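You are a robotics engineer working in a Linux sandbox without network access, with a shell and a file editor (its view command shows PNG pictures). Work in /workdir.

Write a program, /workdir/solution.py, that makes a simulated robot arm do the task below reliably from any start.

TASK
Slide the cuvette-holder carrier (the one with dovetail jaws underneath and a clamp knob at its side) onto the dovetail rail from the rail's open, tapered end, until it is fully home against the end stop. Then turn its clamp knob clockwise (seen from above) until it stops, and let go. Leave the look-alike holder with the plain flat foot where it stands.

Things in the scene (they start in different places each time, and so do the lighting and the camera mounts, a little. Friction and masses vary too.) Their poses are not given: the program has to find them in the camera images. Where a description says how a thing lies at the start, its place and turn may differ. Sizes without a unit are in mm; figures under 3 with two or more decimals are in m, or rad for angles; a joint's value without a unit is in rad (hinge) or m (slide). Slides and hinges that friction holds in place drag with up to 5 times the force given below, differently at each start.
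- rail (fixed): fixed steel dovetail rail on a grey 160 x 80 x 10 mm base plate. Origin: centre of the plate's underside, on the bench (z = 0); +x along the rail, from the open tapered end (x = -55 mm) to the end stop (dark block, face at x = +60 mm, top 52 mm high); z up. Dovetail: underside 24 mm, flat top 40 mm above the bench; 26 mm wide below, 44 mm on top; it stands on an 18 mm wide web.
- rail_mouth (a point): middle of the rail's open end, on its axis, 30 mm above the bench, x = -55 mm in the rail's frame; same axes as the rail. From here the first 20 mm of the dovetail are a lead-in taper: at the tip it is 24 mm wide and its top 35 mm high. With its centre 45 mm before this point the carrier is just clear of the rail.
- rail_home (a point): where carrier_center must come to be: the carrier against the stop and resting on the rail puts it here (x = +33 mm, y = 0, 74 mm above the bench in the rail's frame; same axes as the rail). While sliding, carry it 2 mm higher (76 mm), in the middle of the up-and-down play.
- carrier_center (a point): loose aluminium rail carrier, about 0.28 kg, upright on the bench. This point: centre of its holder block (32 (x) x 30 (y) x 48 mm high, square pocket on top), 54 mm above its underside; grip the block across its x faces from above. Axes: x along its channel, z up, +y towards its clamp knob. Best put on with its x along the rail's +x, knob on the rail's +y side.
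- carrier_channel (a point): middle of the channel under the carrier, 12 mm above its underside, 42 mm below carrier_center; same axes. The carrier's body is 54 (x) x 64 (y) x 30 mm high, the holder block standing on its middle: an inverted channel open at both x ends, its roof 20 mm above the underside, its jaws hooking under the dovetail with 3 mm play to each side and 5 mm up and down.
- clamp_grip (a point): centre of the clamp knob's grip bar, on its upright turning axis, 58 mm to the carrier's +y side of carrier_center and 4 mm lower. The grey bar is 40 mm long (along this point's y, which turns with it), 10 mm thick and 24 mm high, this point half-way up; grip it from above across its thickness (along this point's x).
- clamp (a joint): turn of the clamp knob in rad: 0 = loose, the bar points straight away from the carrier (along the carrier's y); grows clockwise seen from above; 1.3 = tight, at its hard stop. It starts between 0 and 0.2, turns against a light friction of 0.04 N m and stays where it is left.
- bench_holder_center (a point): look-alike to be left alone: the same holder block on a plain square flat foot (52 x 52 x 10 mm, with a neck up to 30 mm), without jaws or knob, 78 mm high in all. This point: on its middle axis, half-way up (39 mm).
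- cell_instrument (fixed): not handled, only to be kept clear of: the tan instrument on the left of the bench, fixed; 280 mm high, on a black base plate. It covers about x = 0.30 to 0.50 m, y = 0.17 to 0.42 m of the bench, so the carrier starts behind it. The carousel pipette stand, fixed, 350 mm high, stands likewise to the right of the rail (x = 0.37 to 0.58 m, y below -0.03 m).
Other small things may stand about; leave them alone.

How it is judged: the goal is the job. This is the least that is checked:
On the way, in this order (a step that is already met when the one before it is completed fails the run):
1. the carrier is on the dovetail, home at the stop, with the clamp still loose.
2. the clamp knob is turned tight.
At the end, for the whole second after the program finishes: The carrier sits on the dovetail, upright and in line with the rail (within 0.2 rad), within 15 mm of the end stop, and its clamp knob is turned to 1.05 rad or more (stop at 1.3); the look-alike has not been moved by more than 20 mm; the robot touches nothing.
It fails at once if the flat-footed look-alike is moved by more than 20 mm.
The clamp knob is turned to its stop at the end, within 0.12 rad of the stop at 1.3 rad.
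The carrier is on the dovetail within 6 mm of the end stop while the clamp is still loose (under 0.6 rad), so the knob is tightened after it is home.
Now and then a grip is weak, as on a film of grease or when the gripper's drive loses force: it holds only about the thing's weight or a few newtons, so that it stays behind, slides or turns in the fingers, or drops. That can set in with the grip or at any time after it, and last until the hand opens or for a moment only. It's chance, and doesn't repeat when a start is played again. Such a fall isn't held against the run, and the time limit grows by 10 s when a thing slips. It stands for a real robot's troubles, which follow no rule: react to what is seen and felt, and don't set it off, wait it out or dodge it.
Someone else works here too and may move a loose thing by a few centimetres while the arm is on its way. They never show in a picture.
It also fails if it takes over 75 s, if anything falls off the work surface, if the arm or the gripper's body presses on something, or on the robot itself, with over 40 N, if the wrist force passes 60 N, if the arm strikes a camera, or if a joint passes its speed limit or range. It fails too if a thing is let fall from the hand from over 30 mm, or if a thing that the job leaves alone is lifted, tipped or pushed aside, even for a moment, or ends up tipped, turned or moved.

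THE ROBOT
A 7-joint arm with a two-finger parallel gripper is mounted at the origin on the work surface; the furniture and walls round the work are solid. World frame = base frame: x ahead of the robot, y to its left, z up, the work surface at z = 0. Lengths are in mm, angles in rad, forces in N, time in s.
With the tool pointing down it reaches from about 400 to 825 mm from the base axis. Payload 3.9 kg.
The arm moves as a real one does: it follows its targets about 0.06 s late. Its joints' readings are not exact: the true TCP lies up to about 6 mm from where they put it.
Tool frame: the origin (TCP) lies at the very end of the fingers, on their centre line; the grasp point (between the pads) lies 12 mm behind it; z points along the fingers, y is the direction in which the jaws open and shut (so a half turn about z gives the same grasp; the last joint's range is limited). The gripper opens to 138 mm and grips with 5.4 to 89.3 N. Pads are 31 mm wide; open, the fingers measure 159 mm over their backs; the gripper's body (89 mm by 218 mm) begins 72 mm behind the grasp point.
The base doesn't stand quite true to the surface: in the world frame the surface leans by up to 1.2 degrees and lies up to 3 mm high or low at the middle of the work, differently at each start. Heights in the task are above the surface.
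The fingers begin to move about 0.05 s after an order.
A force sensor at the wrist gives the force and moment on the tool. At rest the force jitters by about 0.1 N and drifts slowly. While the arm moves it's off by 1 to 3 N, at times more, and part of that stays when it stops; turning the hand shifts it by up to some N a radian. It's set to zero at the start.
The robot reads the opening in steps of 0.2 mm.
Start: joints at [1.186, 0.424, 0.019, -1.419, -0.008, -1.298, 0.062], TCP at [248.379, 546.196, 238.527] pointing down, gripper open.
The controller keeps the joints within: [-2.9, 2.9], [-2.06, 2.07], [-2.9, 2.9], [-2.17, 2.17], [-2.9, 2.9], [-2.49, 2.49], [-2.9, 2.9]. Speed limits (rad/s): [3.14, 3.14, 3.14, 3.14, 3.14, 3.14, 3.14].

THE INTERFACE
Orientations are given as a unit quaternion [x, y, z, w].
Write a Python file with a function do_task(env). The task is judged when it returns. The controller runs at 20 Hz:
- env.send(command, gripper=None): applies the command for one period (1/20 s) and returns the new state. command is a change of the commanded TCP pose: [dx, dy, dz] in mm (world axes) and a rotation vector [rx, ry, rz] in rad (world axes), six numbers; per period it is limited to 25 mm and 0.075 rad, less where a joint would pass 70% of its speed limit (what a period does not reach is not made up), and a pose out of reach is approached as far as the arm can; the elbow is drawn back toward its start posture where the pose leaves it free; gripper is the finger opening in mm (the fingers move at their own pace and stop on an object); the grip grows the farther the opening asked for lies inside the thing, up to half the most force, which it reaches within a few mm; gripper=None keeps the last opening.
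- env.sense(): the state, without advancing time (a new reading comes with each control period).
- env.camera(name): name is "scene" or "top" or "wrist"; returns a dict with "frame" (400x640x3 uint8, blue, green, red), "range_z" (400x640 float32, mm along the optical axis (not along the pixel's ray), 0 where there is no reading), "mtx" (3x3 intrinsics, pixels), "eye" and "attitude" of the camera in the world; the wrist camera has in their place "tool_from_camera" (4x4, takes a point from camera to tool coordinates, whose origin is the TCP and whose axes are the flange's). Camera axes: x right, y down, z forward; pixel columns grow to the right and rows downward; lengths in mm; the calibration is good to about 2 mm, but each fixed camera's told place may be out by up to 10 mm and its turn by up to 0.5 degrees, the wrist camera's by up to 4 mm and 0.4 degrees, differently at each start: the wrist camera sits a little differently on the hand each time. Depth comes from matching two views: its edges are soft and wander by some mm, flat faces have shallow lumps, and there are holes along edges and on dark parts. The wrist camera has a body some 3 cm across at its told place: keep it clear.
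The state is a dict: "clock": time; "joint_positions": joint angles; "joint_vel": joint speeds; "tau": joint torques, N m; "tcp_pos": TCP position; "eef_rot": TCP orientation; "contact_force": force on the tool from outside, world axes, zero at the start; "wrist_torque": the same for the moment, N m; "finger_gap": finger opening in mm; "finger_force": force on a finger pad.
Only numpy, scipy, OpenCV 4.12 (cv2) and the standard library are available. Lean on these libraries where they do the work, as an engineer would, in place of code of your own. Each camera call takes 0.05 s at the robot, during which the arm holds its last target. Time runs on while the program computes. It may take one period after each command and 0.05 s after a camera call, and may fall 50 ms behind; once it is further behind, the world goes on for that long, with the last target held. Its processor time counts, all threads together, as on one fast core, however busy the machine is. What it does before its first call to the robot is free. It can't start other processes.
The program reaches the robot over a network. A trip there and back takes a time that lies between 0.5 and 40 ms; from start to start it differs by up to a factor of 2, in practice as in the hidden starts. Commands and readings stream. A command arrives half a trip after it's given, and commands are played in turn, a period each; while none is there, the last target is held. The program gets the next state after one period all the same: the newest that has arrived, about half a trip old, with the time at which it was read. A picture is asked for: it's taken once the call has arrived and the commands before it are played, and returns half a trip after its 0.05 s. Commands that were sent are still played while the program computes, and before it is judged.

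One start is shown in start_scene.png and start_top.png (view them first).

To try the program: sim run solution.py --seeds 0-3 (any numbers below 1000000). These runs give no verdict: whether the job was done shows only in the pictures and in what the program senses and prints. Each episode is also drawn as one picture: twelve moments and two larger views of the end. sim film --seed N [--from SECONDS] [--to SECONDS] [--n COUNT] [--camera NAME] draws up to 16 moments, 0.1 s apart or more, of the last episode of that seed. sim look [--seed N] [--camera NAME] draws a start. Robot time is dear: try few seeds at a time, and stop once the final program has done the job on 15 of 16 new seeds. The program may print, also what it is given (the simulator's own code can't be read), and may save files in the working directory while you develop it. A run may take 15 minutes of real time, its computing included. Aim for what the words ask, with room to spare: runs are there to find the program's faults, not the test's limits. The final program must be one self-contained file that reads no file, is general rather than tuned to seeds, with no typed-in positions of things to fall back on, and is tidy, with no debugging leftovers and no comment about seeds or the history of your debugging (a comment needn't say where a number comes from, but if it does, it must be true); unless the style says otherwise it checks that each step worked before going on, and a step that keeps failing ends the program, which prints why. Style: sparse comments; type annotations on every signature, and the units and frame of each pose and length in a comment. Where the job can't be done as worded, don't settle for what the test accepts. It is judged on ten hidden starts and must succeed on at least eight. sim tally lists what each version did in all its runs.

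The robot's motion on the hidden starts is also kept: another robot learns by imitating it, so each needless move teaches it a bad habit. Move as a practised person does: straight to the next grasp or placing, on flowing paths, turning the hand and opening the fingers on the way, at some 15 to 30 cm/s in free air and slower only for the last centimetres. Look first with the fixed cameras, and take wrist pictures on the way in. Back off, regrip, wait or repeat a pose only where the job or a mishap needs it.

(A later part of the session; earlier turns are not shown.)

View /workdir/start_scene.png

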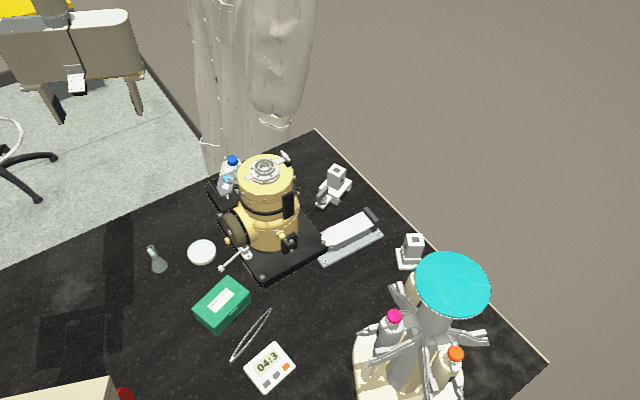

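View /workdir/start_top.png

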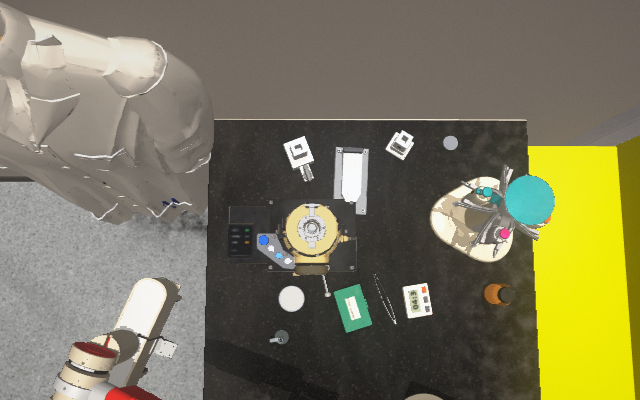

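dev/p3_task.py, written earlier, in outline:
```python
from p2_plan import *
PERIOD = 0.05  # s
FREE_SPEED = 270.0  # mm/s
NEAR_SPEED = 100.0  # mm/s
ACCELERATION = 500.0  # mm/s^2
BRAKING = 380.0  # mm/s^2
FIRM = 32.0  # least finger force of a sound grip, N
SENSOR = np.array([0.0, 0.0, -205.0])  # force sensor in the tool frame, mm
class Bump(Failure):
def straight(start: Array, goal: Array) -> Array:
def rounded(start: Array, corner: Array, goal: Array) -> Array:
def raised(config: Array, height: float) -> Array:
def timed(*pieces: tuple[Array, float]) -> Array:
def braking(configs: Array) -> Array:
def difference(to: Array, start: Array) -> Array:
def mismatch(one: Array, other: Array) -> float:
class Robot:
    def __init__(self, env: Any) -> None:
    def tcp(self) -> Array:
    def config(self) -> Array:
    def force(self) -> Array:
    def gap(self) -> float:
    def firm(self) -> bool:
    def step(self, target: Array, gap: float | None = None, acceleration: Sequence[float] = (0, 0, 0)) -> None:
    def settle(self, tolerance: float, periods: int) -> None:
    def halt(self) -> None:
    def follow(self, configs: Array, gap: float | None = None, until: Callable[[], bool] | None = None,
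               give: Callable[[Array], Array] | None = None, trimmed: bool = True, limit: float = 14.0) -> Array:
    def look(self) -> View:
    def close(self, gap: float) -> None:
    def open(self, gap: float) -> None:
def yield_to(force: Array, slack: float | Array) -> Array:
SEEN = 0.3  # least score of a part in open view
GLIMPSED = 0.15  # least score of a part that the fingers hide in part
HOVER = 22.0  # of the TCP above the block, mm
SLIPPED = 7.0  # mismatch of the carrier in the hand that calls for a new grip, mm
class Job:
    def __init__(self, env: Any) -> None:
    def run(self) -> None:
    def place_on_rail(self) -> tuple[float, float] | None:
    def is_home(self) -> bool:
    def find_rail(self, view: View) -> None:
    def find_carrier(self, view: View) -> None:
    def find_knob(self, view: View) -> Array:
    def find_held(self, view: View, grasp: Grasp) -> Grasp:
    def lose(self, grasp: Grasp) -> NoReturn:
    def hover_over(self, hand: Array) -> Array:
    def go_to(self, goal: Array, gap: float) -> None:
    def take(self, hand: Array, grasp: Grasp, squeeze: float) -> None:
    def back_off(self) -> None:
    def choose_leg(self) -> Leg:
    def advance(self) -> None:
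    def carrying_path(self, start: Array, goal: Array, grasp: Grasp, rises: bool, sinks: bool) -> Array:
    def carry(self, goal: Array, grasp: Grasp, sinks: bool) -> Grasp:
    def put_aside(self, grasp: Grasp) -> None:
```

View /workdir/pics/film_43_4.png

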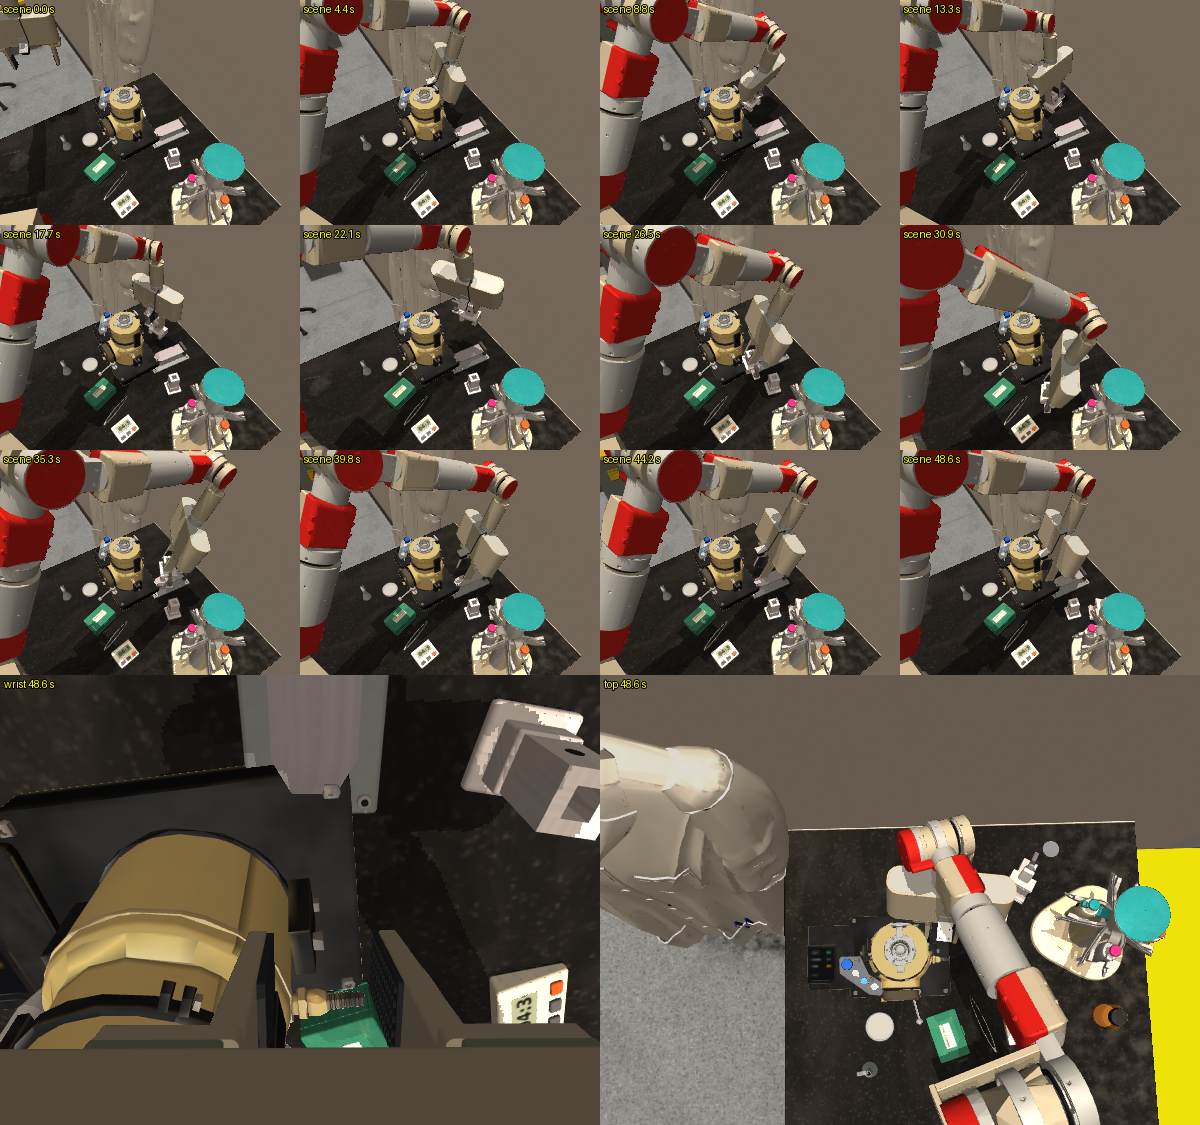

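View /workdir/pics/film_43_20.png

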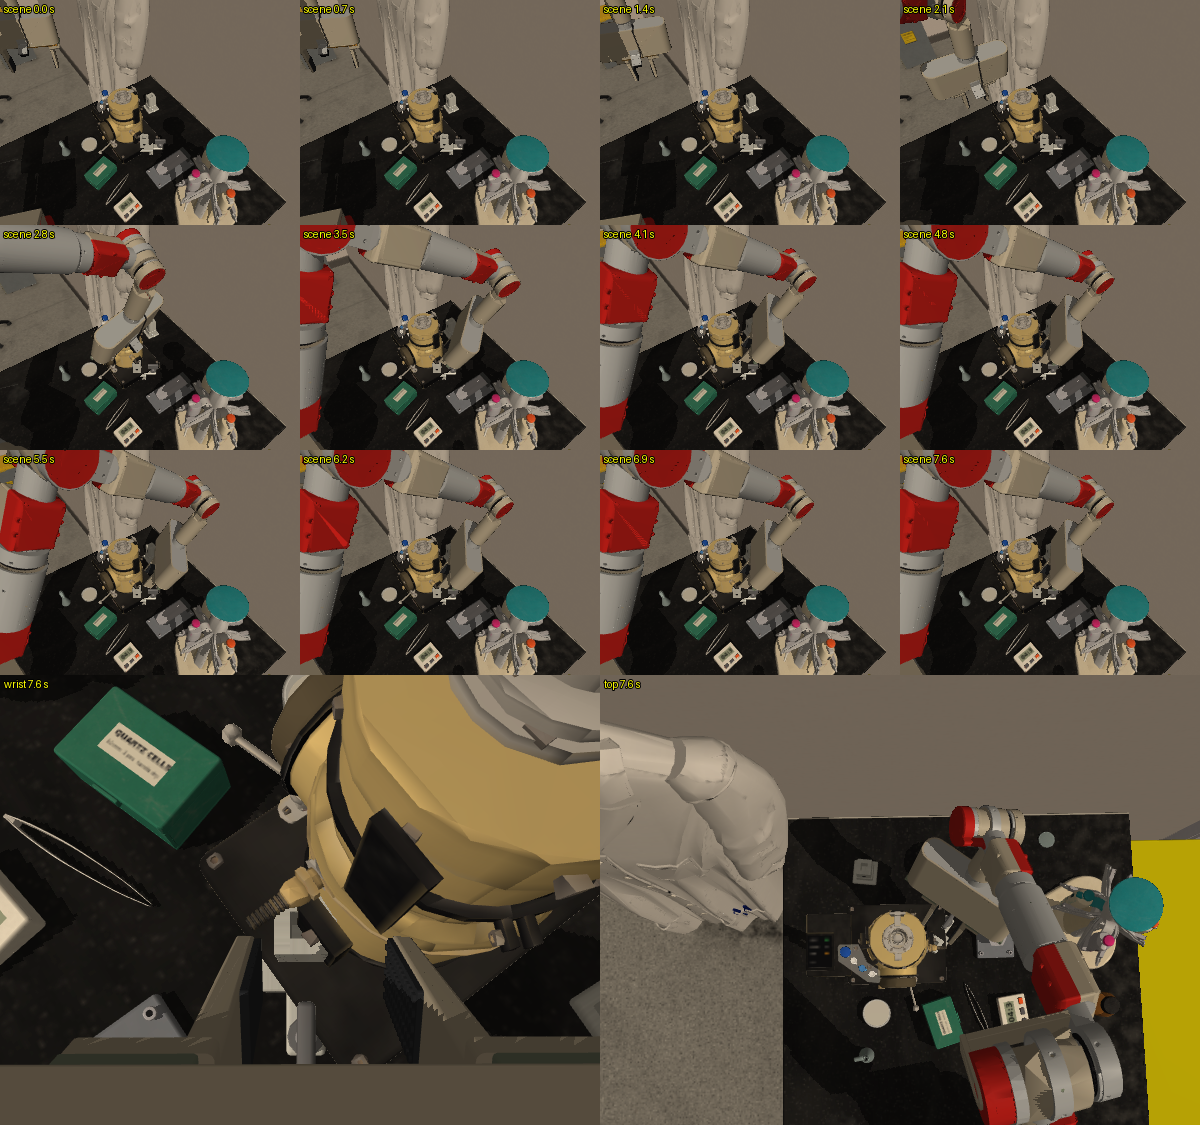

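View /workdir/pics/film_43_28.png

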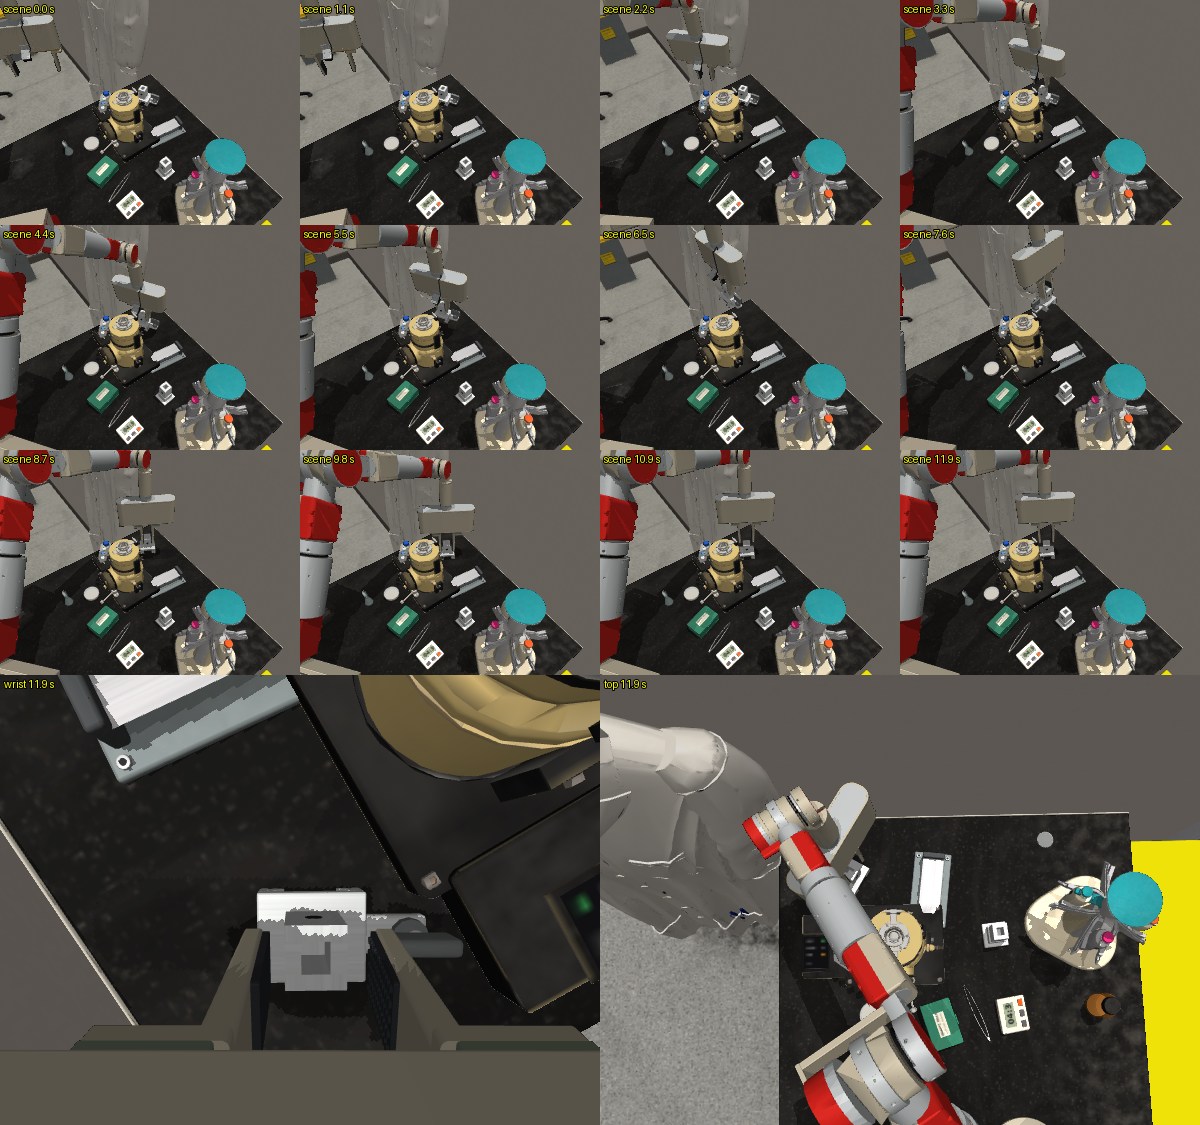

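```bash
cd /workdir; export OMP_NUM_THREADS=1; python dev/show.py 4 24 39; cat dev/show.py
```

View /workdir/pics/a.png

View /workdir/pics/b.png

```text
from p3_task import *
import p3_task,pickle,sys
from util import plot
from t1 import draw
log,views,_=pickle.load(open(f'data/r{sys.argv[1]}.pkl','rb'))
t0,t1=(map(float,sys.argv[2:4]) if len(sys.argv)>3 else (0,99))
t=np.array([s['clock'] for s,_ in log]);T=np.array([x for _,x in log]);P=[rigid(Rotation.from_quat(s['eef_rot']),s['tcp_pos']) for s,_ in log]
e=np.array([(difference(P[i],T[max(i-1,0)])+difference(P[i],T[max(i-2,0)]))/2 for i in range(len(t))]);k=(t>t0)&(t<t1)
g=lambda n:np.array([s[n] for s,_ in log])[k]
plot(t[k],[e[k,:3],e[k,3:]*1000,np.gradient(g('tcp_pos'),t[k]+np.arange(k.sum())*1e-6,axis=0).clip(-400,400),g('contact_force'),g('wrist_torque'),np.c_[g('finger_gap'),g('finger_force')]],['err','rot err','v','F','M','gap,force'],'pics/a.png',Hh=220)
tiles=[]
for v in views:
    if not t0<v['state']['clock']<t1: continue
    w=View(**v['view']);im=cv2.cvtColor(w.gray.astype(np.uint8),cv2.COLOR_GRAY2BGR)
    for n,X,sc in v['fits']:
        if sc>0.15: draw(im,w,getattr(p3_task,n),X,1,dict(CARRIER=(0,0,255),RAIL=(255,100,0),KNOB=(0,200,0))[n])
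    cv2.putText(im,'%.1f'%v['state']['clock'],(5,20),0,.6,(0,255,255),2);tiles.append(im)
tiles+=[tiles[0]*0]*(-len(tiles)%3);cv2.imwrite('pics/b.png',np.vstack([np.hstack(tiles[i:i+3]) for i in range(0,len(tiles),3)]))
```

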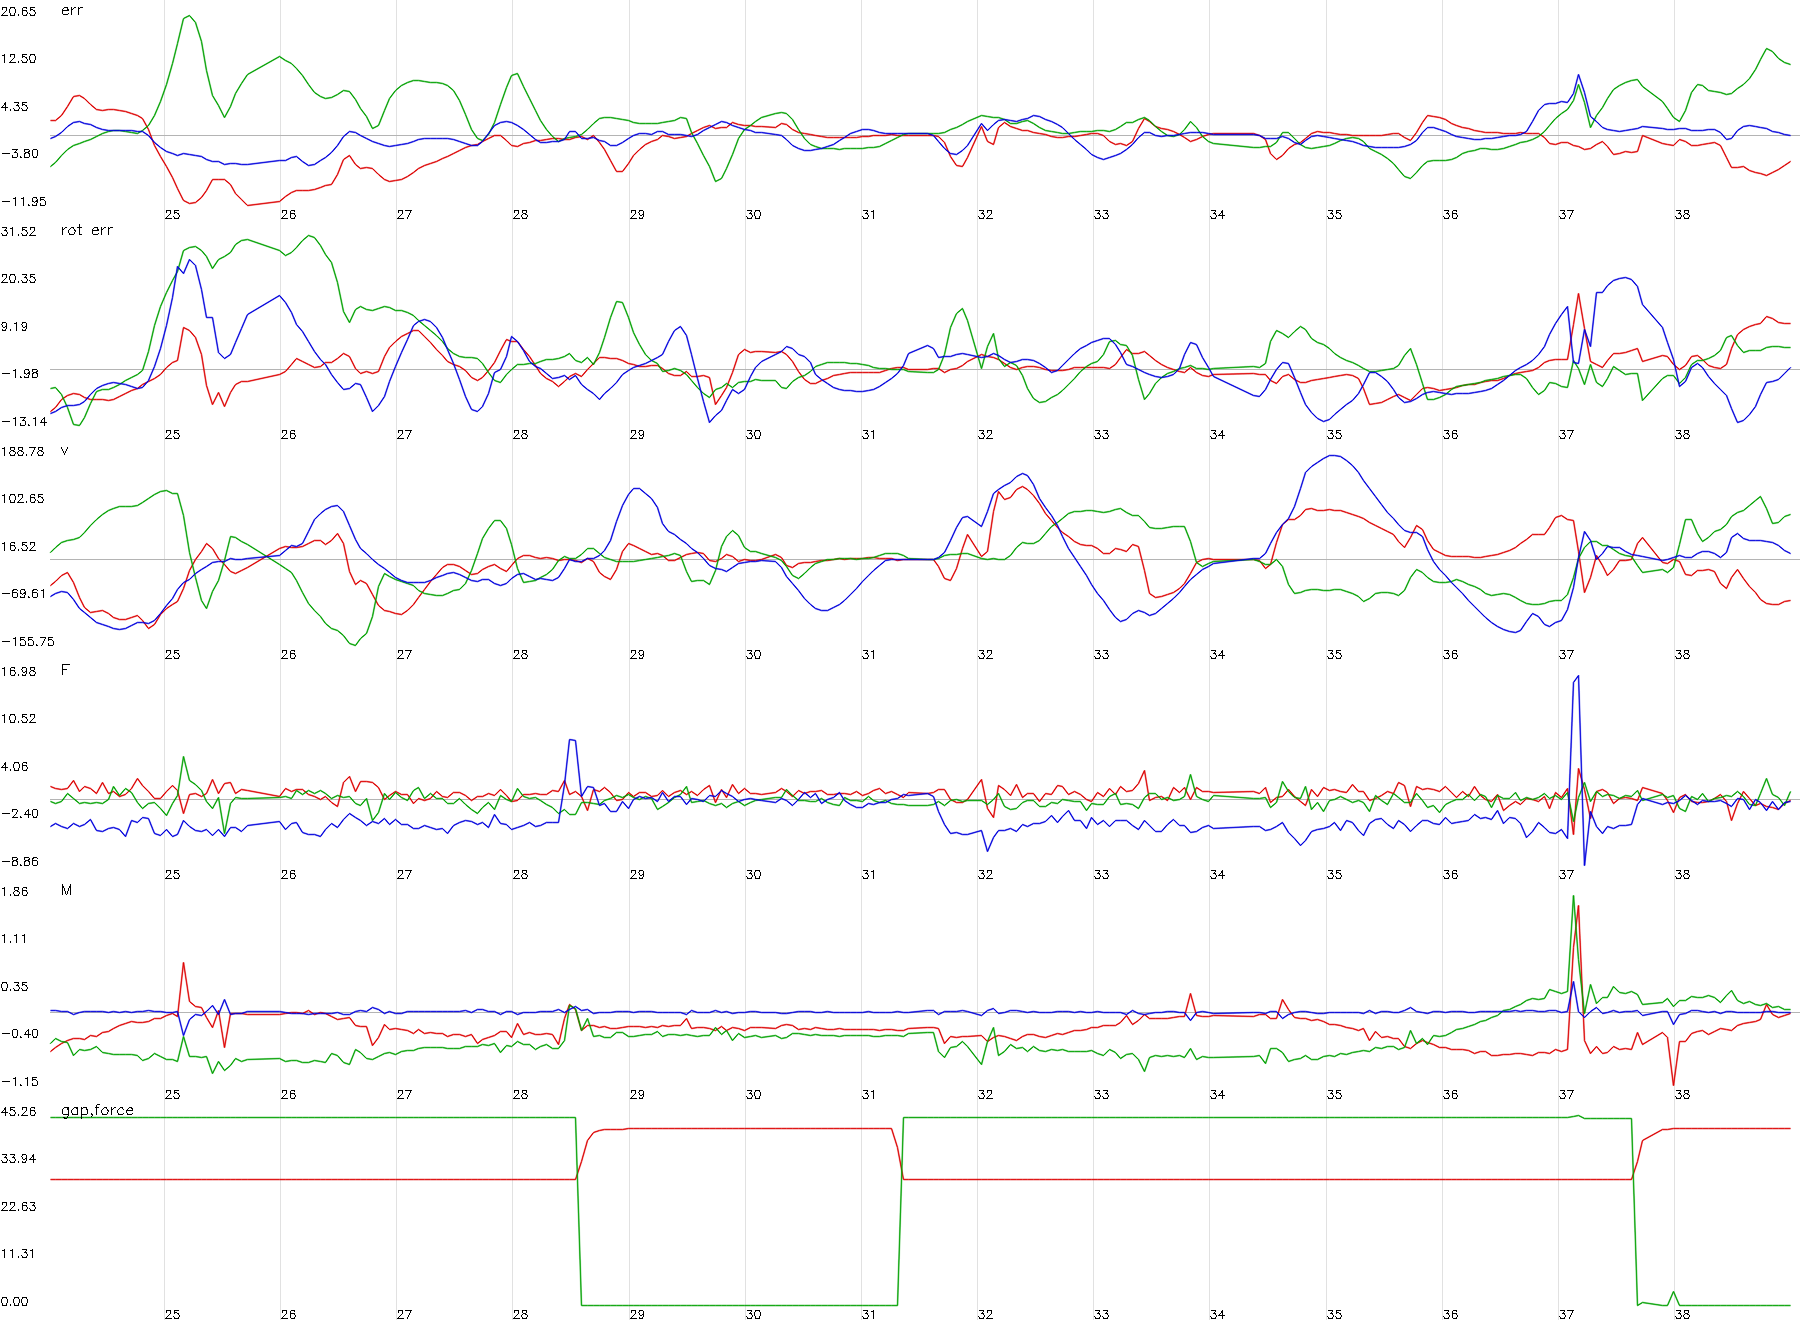

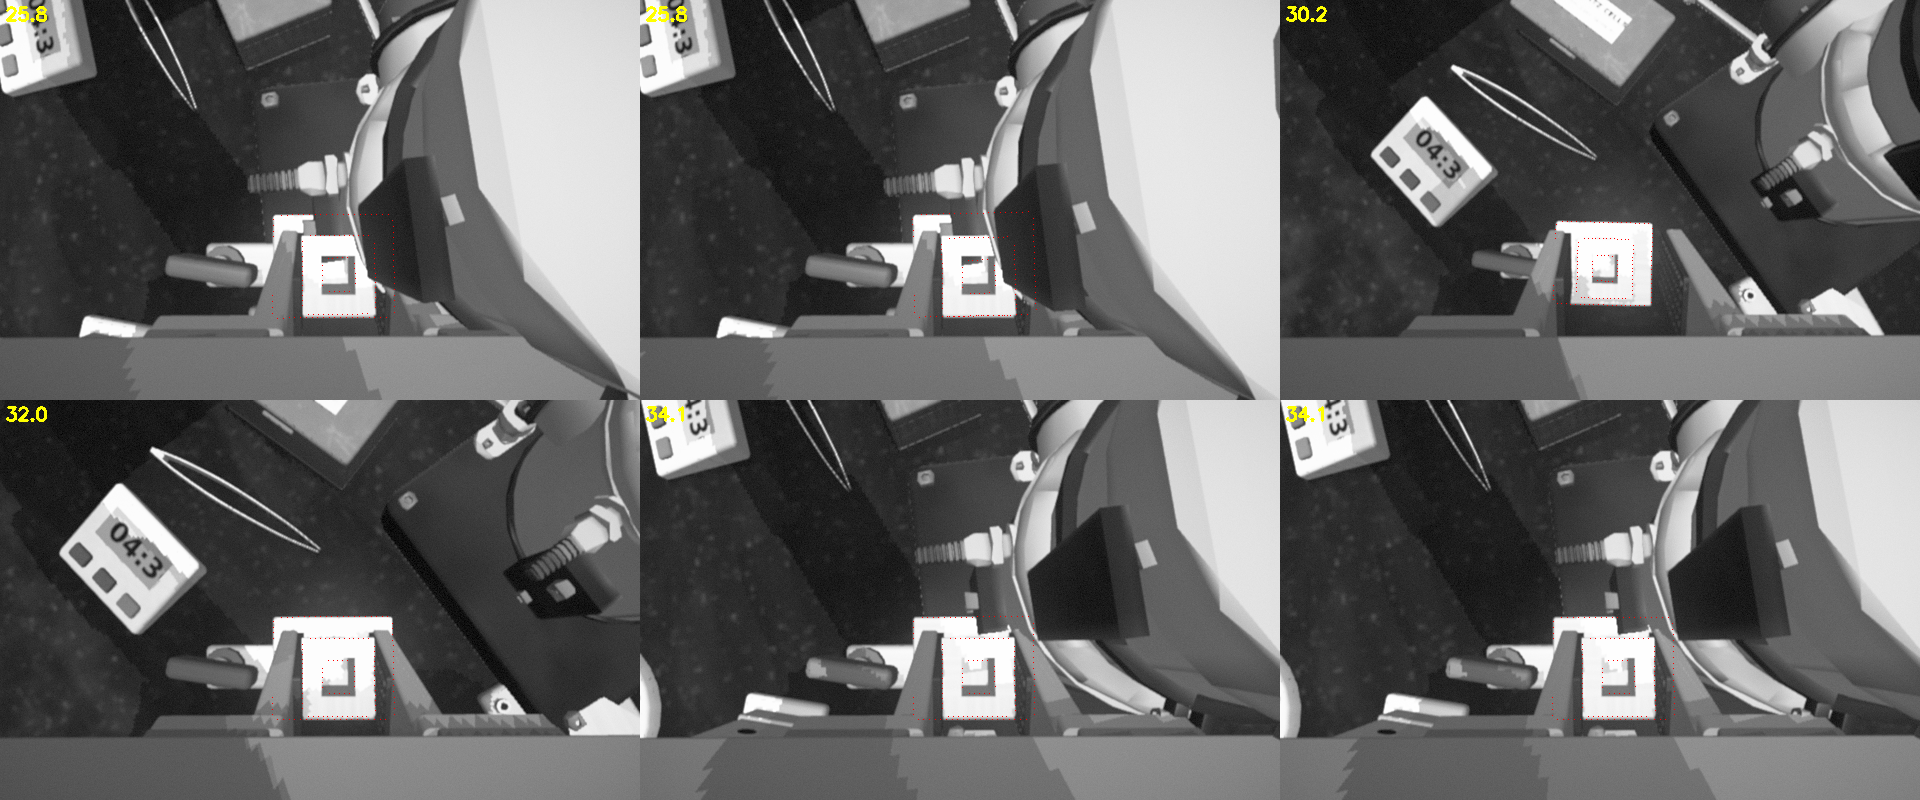

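```bash
cd /workdir; export OMP_NUM_THREADS=1; cat > dev/t14.py <<'E'
from p3_task import *
import pickle,sys
np.set_printoptions(precision=2,suppress=True,linewidth=220)
log,views,_=pickle.load(open(f'data/r{sys.argv[1]}.pkl','rb'))
t0,t1=map(float,sys.argv[2:4]);k=int(sys.argv[4]) if len(sys.argv)>4 else 1
for s,T in log[::k]:
    if t0<s['clock']<t1:
        P=rigid(Rotation.from_quat(s['eef_rot']),s['tcp_pos'])
        print('%.2f'%s['clock'],hand_configs(T),hand_configs(P)[:3].round(),s['joint_positions'],s['tau'].round(1),s['contact_force'].round(1),s['wrist_torque'])
E
python dev/t14.py 4 23.8 27 2; echo;  python dev/t14.py 4 36.6 37.8; ls data | head -100
```

```text
23.82 [564.76 107.96 199.69   2.14  -0.36   0.  ] [571. 104. 205.] [-0.16  0.47  0.32 -1.45  0.18 -1.36 -1.96] [ -1.3 -21.4   5.   19.6  -0.2  -1.4  -0.1] [ 1.7 -0.6 -2.6] [-0.6  -0.33  0.02]
23.92 [560.29 106.39 192.5    2.24  -0.36   0.  ] [566. 103. 197.] [-0.16  0.49  0.33 -1.45  0.16 -1.38 -2.05] [  2.1 -21.8   4.4  19.6  -0.4  -1.5  -0.2] [ 1.6 -1.3 -4.3] [-0.5  -0.38  0.01]
24.02 [555.42 106.24 185.23   2.33  -0.36   0.  ] [562. 101. 190.] [-0.15  0.51  0.34 -1.44  0.14 -1.4  -2.12] [  3.6 -21.9   5.7  18.2  -0.2  -1.6  -0.2] [ 1.9 -0.2 -3.6] [-0.62 -0.48  0.04]
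24.12 [549.96 107.54 177.61   2.41  -0.36   0.  ] [558. 103. 184.] [-0.15  0.52  0.35 -1.44  0.12 -1.41 -2.19] [  2.8 -22.3   5.1  10.8  -0.4  -1.7  -0.1] [ 1.4 -0.3 -3.6] [-0.49 -0.46  0.01]
24.22 [543.6  110.42 169.2    2.5   -0.36   0.  ] [555. 106. 178.] [-0.13  0.53  0.36 -1.45  0.1  -1.41 -2.25] [  2.8 -21.2   5.1   5.   -0.4  -2.1  -0.1] [ 2.6  0.2 -3.2] [-0.42 -0.69 -0.04]
24.32 [536.05 115.09 159.61   2.59  -0.36   0.  ] [548. 110. 169.] [-0.12  0.54  0.36 -1.46  0.07 -1.41 -2.31] [  3.1 -21.9   5.4   5.5  -0.4  -1.   -0.1] [ 1.8 -0.4 -3.3] [-0.43 -0.6   0.01]
24.42 [527.07 121.82 148.55   2.67  -0.36   0.  ] [538. 116. 158.] [-0.1   0.54  0.37 -1.48  0.05 -1.41 -2.37] [  3.  -22.2   5.4   5.7  -0.4  -0.2  -0.1] [ 0.9 -0.3 -4.2] [-0.37 -0.55  0.02]
24.52 [516.85 130.54 136.18   2.76  -0.36   0.  ] [529. 125. 146.] [-0.07  0.55  0.38 -1.5   0.03 -1.39 -2.43] [  2.5 -22.    5.1   5.2  -0.5  -0.3  -0.1] [ 0.9  0.  -3.9] [-0.3  -0.66 -0.01]
24.62 [506.29 140.4  123.5    2.84  -0.36   0.  ] [518. 134. 134.] [-0.05  0.56  0.38 -1.53  0.01 -1.38 -2.48] [  2.  -22.2   4.9   5.2  -0.6  -0.3  -0.2] [ 0.5  0.5 -4. ] [-0.21 -0.67  0.  ]
24.72 [496.55 150.12 111.74   2.91  -0.36   0.  ] [508. 143. 121.] [-0.02  0.56  0.38 -1.56 -0.   -1.35 -2.52] [  1.9 -22.2   4.8   5.2  -0.7  -0.3  -0.1] [ 1.5  1.  -2.8] [-0.15 -0.66 -0.01]
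24.82 [488.23 158.83 101.47   2.96  -0.36   0.  ] [497. 153. 110.] [ 0.    0.57  0.38 -1.58 -0.01 -1.33 -2.55] [  2.2 -21.    5.3   4.3  -0.6  -0.5  -0.1] [ 2.  -1.1 -2.4] [-0.15 -0.76  0.01]
24.92 [481.51 166.12  92.78   2.99  -0.36   0.  ] [485. 164.  98.] [ 0.03  0.58  0.38 -1.61 -0.02 -1.31 -2.57] [  1.9 -22.3   5.    5.2  -0.8  -0.4  -0.1] [ 0.1 -0.4 -4.6] [-0.1  -0.65  0.01]
25.02 [476.51 171.65  85.77   3.01  -0.36   0.  ] [475. 176.  88.] [ 0.06  0.58  0.38 -1.63 -0.02 -1.3  -2.58] [  1.8 -22.4  -0.5   4.7  -0.6  -0.5  -0.1] [ 1.1 -2.2 -4. ] [-0.05 -0.75 -0.01]
25.12 [473.39 175.13  80.79   3.02  -0.36   0.  ] [467. 188.  81.] [ 0.09  0.59  0.38 -1.64 -0.02 -1.28 -2.59] [ -2.1 -22.4  -3.3   4.7   0.8  -0.6  -0.1] [ 1.3  0.6 -4.7] [-0.06 -0.77  0.01]
25.22 [471.93 176.75  78.02   3.02  -0.36   0.  ] [461. 196.  77.] [ 0.1   0.6   0.38 -1.64 -0.01 -1.27 -2.59] [ -1.  -22.6  -3.3   4.4   0.3  -0.6  -0.2] [ 0.8  2.7 -3.7] [ 0.17 -0.7  -0.11]
25.32 [471.53 177.19  77.1    3.02  -0.36   0.  ] [461. 193.  74.] [ 0.11  0.6   0.36 -1.65 -0.   -1.27 -2.6 ] [  0.7 -22.3  -2.9   4.2   0.5  -0.6  -0.1] [ 0.5  1.2 -4.4] [ 0.07 -0.71 -0.05]
25.42 [471.53 177.19  77.1    3.02  -0.36   0.  ] [464. 184.  73.] [ 0.11  0.6   0.34 -1.65 -0.01 -1.27 -2.6 ] [  2.2 -22.3  -1.    5.7   1.6  -0.7  -0.1] [ 2.8 -1.2 -4.8] [-0.25 -0.97  0.11]
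25.52 [471.53 177.19  77.1    3.02  -0.36   0.  ] [464. 180.  72.] [ 0.11  0.6   0.33 -1.65 -0.   -1.27 -2.6 ] [  5.1 -22.7   0.1   8.2   2.1  -0.8  -0.1] [ 2.2 -4.6 -5. ] [-0.56 -0.92  0.2 ]
25.62 [471.53 177.19  77.1    3.02  -0.36   0.  ] [462. 184.  72.] [ 0.12  0.6   0.32 -1.65  0.01 -1.27 -2.61] [  2.  -22.5  -2.3  11.4   0.7  -0.9  -0.1] [ 0.8  0.3 -3.8] [-0.02 -0.73 -0.02]
25.72 [471.53 177.19  77.1    3.02  -0.36   0.  ] [460. 188.  72.] [ 0.13  0.6   0.31 -1.65  0.01 -1.27 -2.61] [  1.9 -22.6  -2.3  15.2   0.7  -1.1  -0.1] [ 1.3  0.2 -3.5] [-0.04 -0.75  0.01]
26.04 [472.46 176.56  78.57   3.02  -0.36   0.  ] [461. 190.  73.] [ 0.14  0.6   0.31 -1.64  0.02 -1.27 -2.62] [ -1.7 -26.7  -2.6  16.9   0.3  -2.6  -0.2] [ 1.5  0.4 -4.1] [-0.01 -0.78 -0.01]
26.14 [474.55 174.05  82.25   3.02  -0.36   0.  ] [463. 188.  76.] [ 0.14  0.6   0.3  -1.63  0.02 -1.28 -2.63] [ -2.9 -40.1  -2.7  16.1   0.7  -2.5  -0.1] [ 1.5  1.3 -3.1] [-0.01 -0.76 -0.02]
26.24 [477.42 167.95  88.29   3.    -0.36   0.  ] [466. 182.  78.] [ 0.14  0.6   0.29 -1.63  0.03 -1.29 -2.63] [ -3.3 -51.5  -3.   17.1   0.5  -2.7  -0.1] [ 0.7  1.3 -4.8] [ 0.03 -0.79 -0.03]
26.34 [479.89 157.42  95.63   2.97  -0.36   0.01] [469. 172.  86.] [ 0.13  0.59  0.27 -1.62  0.04 -1.3  -2.63] [ -3.1 -48.6  -3.1  16.3   0.6  -2.6  -0. ] [ 0.   1.2 -5. ] [ 0.   -0.78 -0.02]
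26.44 [480.89 143.57 102.9    2.92  -0.36   0.01] [472. 161.  95.] [ 0.11  0.57  0.25 -1.62  0.05 -1.3  -2.63] [ -2.8 -47.9  -3.   12.9   0.6  -2.3   0.1] [-0.4  0.2 -3.2] [-0.07 -0.66 -0.01]
26.54 [479.95 129.32 108.73   2.86  -0.36   0.01] [477. 148. 104.] [ 0.09  0.55  0.23 -1.62  0.07 -1.3  -2.61] [ -1.9 -45.1  -2.8   3.1   0.7  -2.    0.2] [ 2.3  0.3 -2.7] [-0.1  -0.8  -0.03]
26.64 [477.05 117.3  112.3    2.8   -0.35   0.01] [474. 132. 110.] [ 0.08  0.53  0.21 -1.63  0.08 -1.3  -2.6 ] [ -1.9 -44.1  -2.8   4.3   0.8  -0.3   0.2] [ 1.1 -0.5 -2.4] [-0.21 -0.59  0.01]
26.74 [472.18 107.88 113.69   2.76  -0.35   0.01] [470. 118. 112.] [ 0.06  0.52  0.19 -1.65  0.1  -1.29 -2.59] [ -1.9 -44.2  -2.9   4.    0.8  -0.5   0.2] [ 2.5  0.1 -3.5] [-0.22 -0.73  0.02]
26.84 [464.88 100.27 112.98   2.71  -0.35   0.01] [464. 108. 112.] [ 0.05  0.5   0.17 -1.68  0.12 -1.28 -2.58] [ -0.1 -43.7  -2.    4.    1.2  -0.4   0.1] [ 1.7 -1.7 -3.3] [-0.4  -0.69  0.05]
26.94 [454.92  94.   109.97   2.66  -0.35   0.01] [455. 105. 111.] [ 0.04  0.48  0.15 -1.71  0.14 -1.26 -2.57] [ -2.2 -42.5  -3.3   4.2   0.7  -0.4   0.2] [ 0.6  0.1 -3.3] [-0.26 -0.63  0.01]

36.62 [566.59  62.71 165.72   1.34  -0.35   0.01] [565.  67. 176.] [ 0.04  0.42 -0.11 -1.62  0.44 -1.12 -1.68] [  2.  -41.2  -4.6   6.7   1.5   0.5   0.1] [-0.2  1.1 -2.5] [-0.65  0.09  0.02]
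36.67 [568.38  58.42 158.93   1.28  -0.35   0.01] [566.  63. 169.] [ 0.04  0.42 -0.12 -1.64  0.45 -1.08 -1.64] [  2.  -37.5  -4.8   6.8   1.5   0.6   0.2] [-0.6 -0.1 -3.2] [-0.66  0.12  0.02]
36.73 [570.62  53.83 152.16   1.23  -0.35   0.01] [568.  59. 163.] [ 0.05  0.42 -0.13 -1.66  0.46 -1.05 -1.61] [  2.1 -29.3  -4.8   7.1   1.5   0.6   0.2] [ 0.2  0.3 -5.2] [-0.67  0.18  0.02]
36.77 [573.3   48.99 145.46   1.18  -0.35   0.01] [570.  55. 158.] [ 0.05  0.42 -0.14 -1.67  0.47 -1.02 -1.58] [  2.1 -17.8  -4.7   6.9   1.5   0.7   0.1] [ 0.   0.  -4.3] [-0.68  0.23  0.02]
36.83 [576.39  44.   138.94   1.13  -0.35   0.01] [572.  51. 153.] [ 0.05  0.42 -0.14 -1.69  0.48 -0.99 -1.55] [  1.9 -16.   -4.5   6.3   1.5   0.7   0.2] [-0.2  0.3 -3.1] [-0.63  0.21  0.01]
36.88 [579.82  38.97 132.65   1.09  -0.35   0.01] [574.  47. 147.] [ 0.05  0.42 -0.15 -1.7   0.49 -0.97 -1.52] [  0.6 -17.   -4.6   6.3   1.4   0.7   0.2] [ 0.4  0.9 -3.7] [-0.63  0.22  0.02]
36.92 [583.5   34.06 126.67   1.05  -0.35   0.01] [577.  43. 141.] [ 0.05  0.43 -0.15 -1.71  0.49 -0.94 -1.49] [ -2.1 -17.9  -4.5   7.1   1.5   1.    0.1] [-1.2  0.2 -4.5] [-0.65  0.36  0.03]
36.98 [587.33  29.39 121.06   1.01  -0.35   0.01] [580.  39. 135.] [ 0.05  0.44 -0.16 -1.72  0.5  -0.92 -1.47] [ -2.2 -18.4  -5.    6.7   1.4   0.9   0.2] [ 1.1  0.5 -4.6] [-0.59  0.32  0.03]
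37.02 [591.23  25.09 115.82   0.98  -0.35   0.01] [584.  36. 130.] [ 0.04  0.44 -0.16 -1.72  0.51 -0.9  -1.44] [ -2.3 -18.6  -5.    6.4   1.3   0.8   0.1] [ 0.3  0.1 -4. ] [-0.62  0.3   0.01]
37.08 [595.12  21.25 110.9    0.95  -0.35   0.01] [588.  32. 124.] [ 0.04  0.45 -0.16 -1.72  0.51 -0.88 -1.42] [ -2.2 -19.   -5.2   6.3   1.3   0.9   0.2] [ 1.5  1.  -5.3] [-0.59  0.34  0.02]
37.12 [598.93  17.99 106.25   0.93  -0.34   0.01] [591.  29. 120.] [ 0.04  0.46 -0.17 -1.72  0.52 -0.87 -1.39] [ -0.5 -15.1  -3.5   5.6   0.7   3.8  -0.1] [-4.7 -2.9 16. ] [1.02 1.86 0.49]
37.17 [591.36  29.14 120.46   0.96  -0.35   0.02] [595.  28. 119.] [ 0.04  0.47 -0.16 -1.72  0.53 -0.86 -1.38] [ -1.1 -42.6   1.8   7.1  -0.5   0.3  -0.3] [ 4.3  0.4 17. ] [1.69 0.83 0.01]
37.23 [591.17  29.03 121.11   0.96  -0.35   0.02] [593.  29. 121.] [ 0.03  0.46 -0.16 -1.73  0.52 -0.86 -1.39] [ -1.8 -42.4   1.4   8.5  -0.7  -0.6  -0.1] [ 1.3  2.4 -8.9] [-0.45 -0.02 -0.09]
37.27 [590.87  28.87 122.07   0.96  -0.35   0.02] [589.  30. 124.] [ 0.03  0.45 -0.16 -1.72  0.51 -0.88 -1.39] [ -1.9 -32.2   3.    5.3  -0.1  -0.2   0. ] [-2.6 -0.2 -1.5] [-0.65  0.44  0.02]
37.33 [590.48  28.66 123.36   0.96  -0.35   0.02] [589.  32. 124.] [ 0.03  0.45 -0.15 -1.73  0.51 -0.87 -1.4 ] [ -2.2 -44.5   1.5   5.8  -0.4   0.1   0.2] [ 1.1  1.1 -3.6] [-0.54  0.14  0.08]
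37.38 [590.04  28.42 124.8    0.96  -0.35   0.02] [590.  34. 124.] [ 0.03  0.45 -0.15 -1.73  0.51 -0.87 -1.39] [ -2.2 -45.6   1.5   6.3  -0.3  -0.2   0.2] [ 1.4  0.5 -4.6] [-0.65  0.24 -0.01]
37.42 [589.64  28.2  126.14   0.96  -0.35   0.02] [588.  35. 125.] [ 0.03  0.45 -0.14 -1.73  0.51 -0.87 -1.39] [ -2.2 -42.9   1.7   5.8  -0.3  -0.7   0.1] [ 1.   0.7 -3.6] [-0.63  0.24 -0.01]
37.48 [589.32  28.03 127.18   0.96  -0.35   0.02] [587.  36. 126.] [ 0.03  0.44 -0.14 -1.73  0.5  -0.88 -1.39] [ -2.2 -41.8   1.7   6.8  -0.4  -0.3   0.1] [-0.5  0.6 -3.9] [-0.54  0.41  0.04]
37.52 [589.15  27.94 127.73   0.96  -0.35   0.02] [586.  37. 127.] [ 0.03  0.44 -0.13 -1.73  0.5  -0.88 -1.38] [ -2.2 -42.4   1.8   6.2  -0.4  -0.2   0.1] [ 0.2  0.2 -3.5] [-0.58  0.31  0.01]
37.58 [589.09  27.9  127.95   0.96  -0.35   0.02] [586.  37. 128.] [ 0.02  0.44 -0.13 -1.73  0.5  -0.88 -1.38] [ -2.3 -41.2   1.9   5.9  -0.3   0.2   0.1] [ 0.4  0.6 -3.5] [-0.57  0.3   0.02]
37.62 [589.09  27.9  127.95   0.96  -0.35   0.02] [586.  37. 129.] [ 0.02  0.44 -0.13 -1.73  0.5  -0.88 -1.38] [ -2.2 -41.4   1.9   6.   -0.3   0.8   0.1] [ 0.2  0.4 -3.3] [-0.59  0.32  0.02]
37.67 [589.09  27.9  127.95   0.96  -0.35   0.02] [586.  38. 129.] [ 0.02  0.44 -0.12 -1.73  0.49 -0.88 -1.37] [ -2.3 -40.4   1.7   5.5  -0.5   1.1   0.2] [-0.1  1.3 -0.7] [-0.32  0.28  0.03]
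37.73 [589.09  27.9  127.95   0.96  -0.35   0.02] [589.  36. 129.] [ 0.02  0.44 -0.12 -1.73  0.49 -0.87 -1.37] [ -2.2 -40.3   2.    5.3  -0.4   0.6   0.1] [ 1.7 -0.1  0.2] [-0.51  0.12 -0.05]
dump.txt
explore.pkl
look_top_0.png
look_top_1.png
look_top_10.png
look_top_11.png
look_top_12.png
look_top_13.png
look_top_14.png
look_top_15.png
look_top_16.png
look_top_17.png
look_top_18.png
look_top_19.png
look_top_2.png
look_top_20.png
look_top_21.png
look_top_22.png
look_top_23.png
look_top_24.png
look_top_25.png
look_top_26.png
look_top_27.png
look_top_28.png
look_top_29.png
look_top_3.png
look_top_4.png
look_top_5.png
look_top_6.png
look_top_7.png
look_top_8.png
look_top_9.png
out.txt
r0.pkl
r0.txt
r14.pkl
r14.txt
r18.pkl
r18.txt
r2.pkl
r2.txt
r20.pkl
r20.txt
r22.pkl
r22.txt
r26.pkl
r26.txt
r28.pkl
r28.txt
r4.pkl
r4.txt
r8.pkl
r8.txt
s0.pkl
s1.pkl
s10.pkl
s11.pkl
s12.pkl
s13.pkl
s14.pkl
s15.pkl
s16.pkl
s17.pkl
s18.pkl
s19.pkl
s2.pkl
s20.pkl
s21.pkl
s22.pkl
s23.pkl
s24.pkl
s25.pkl
s26.pkl
s27.pkl
s28.pkl
s29.pkl
s3.pkl
s4.pkl
s5.pkl
s6.pkl
s7.pkl
s8.pkl
s9.pkl
```

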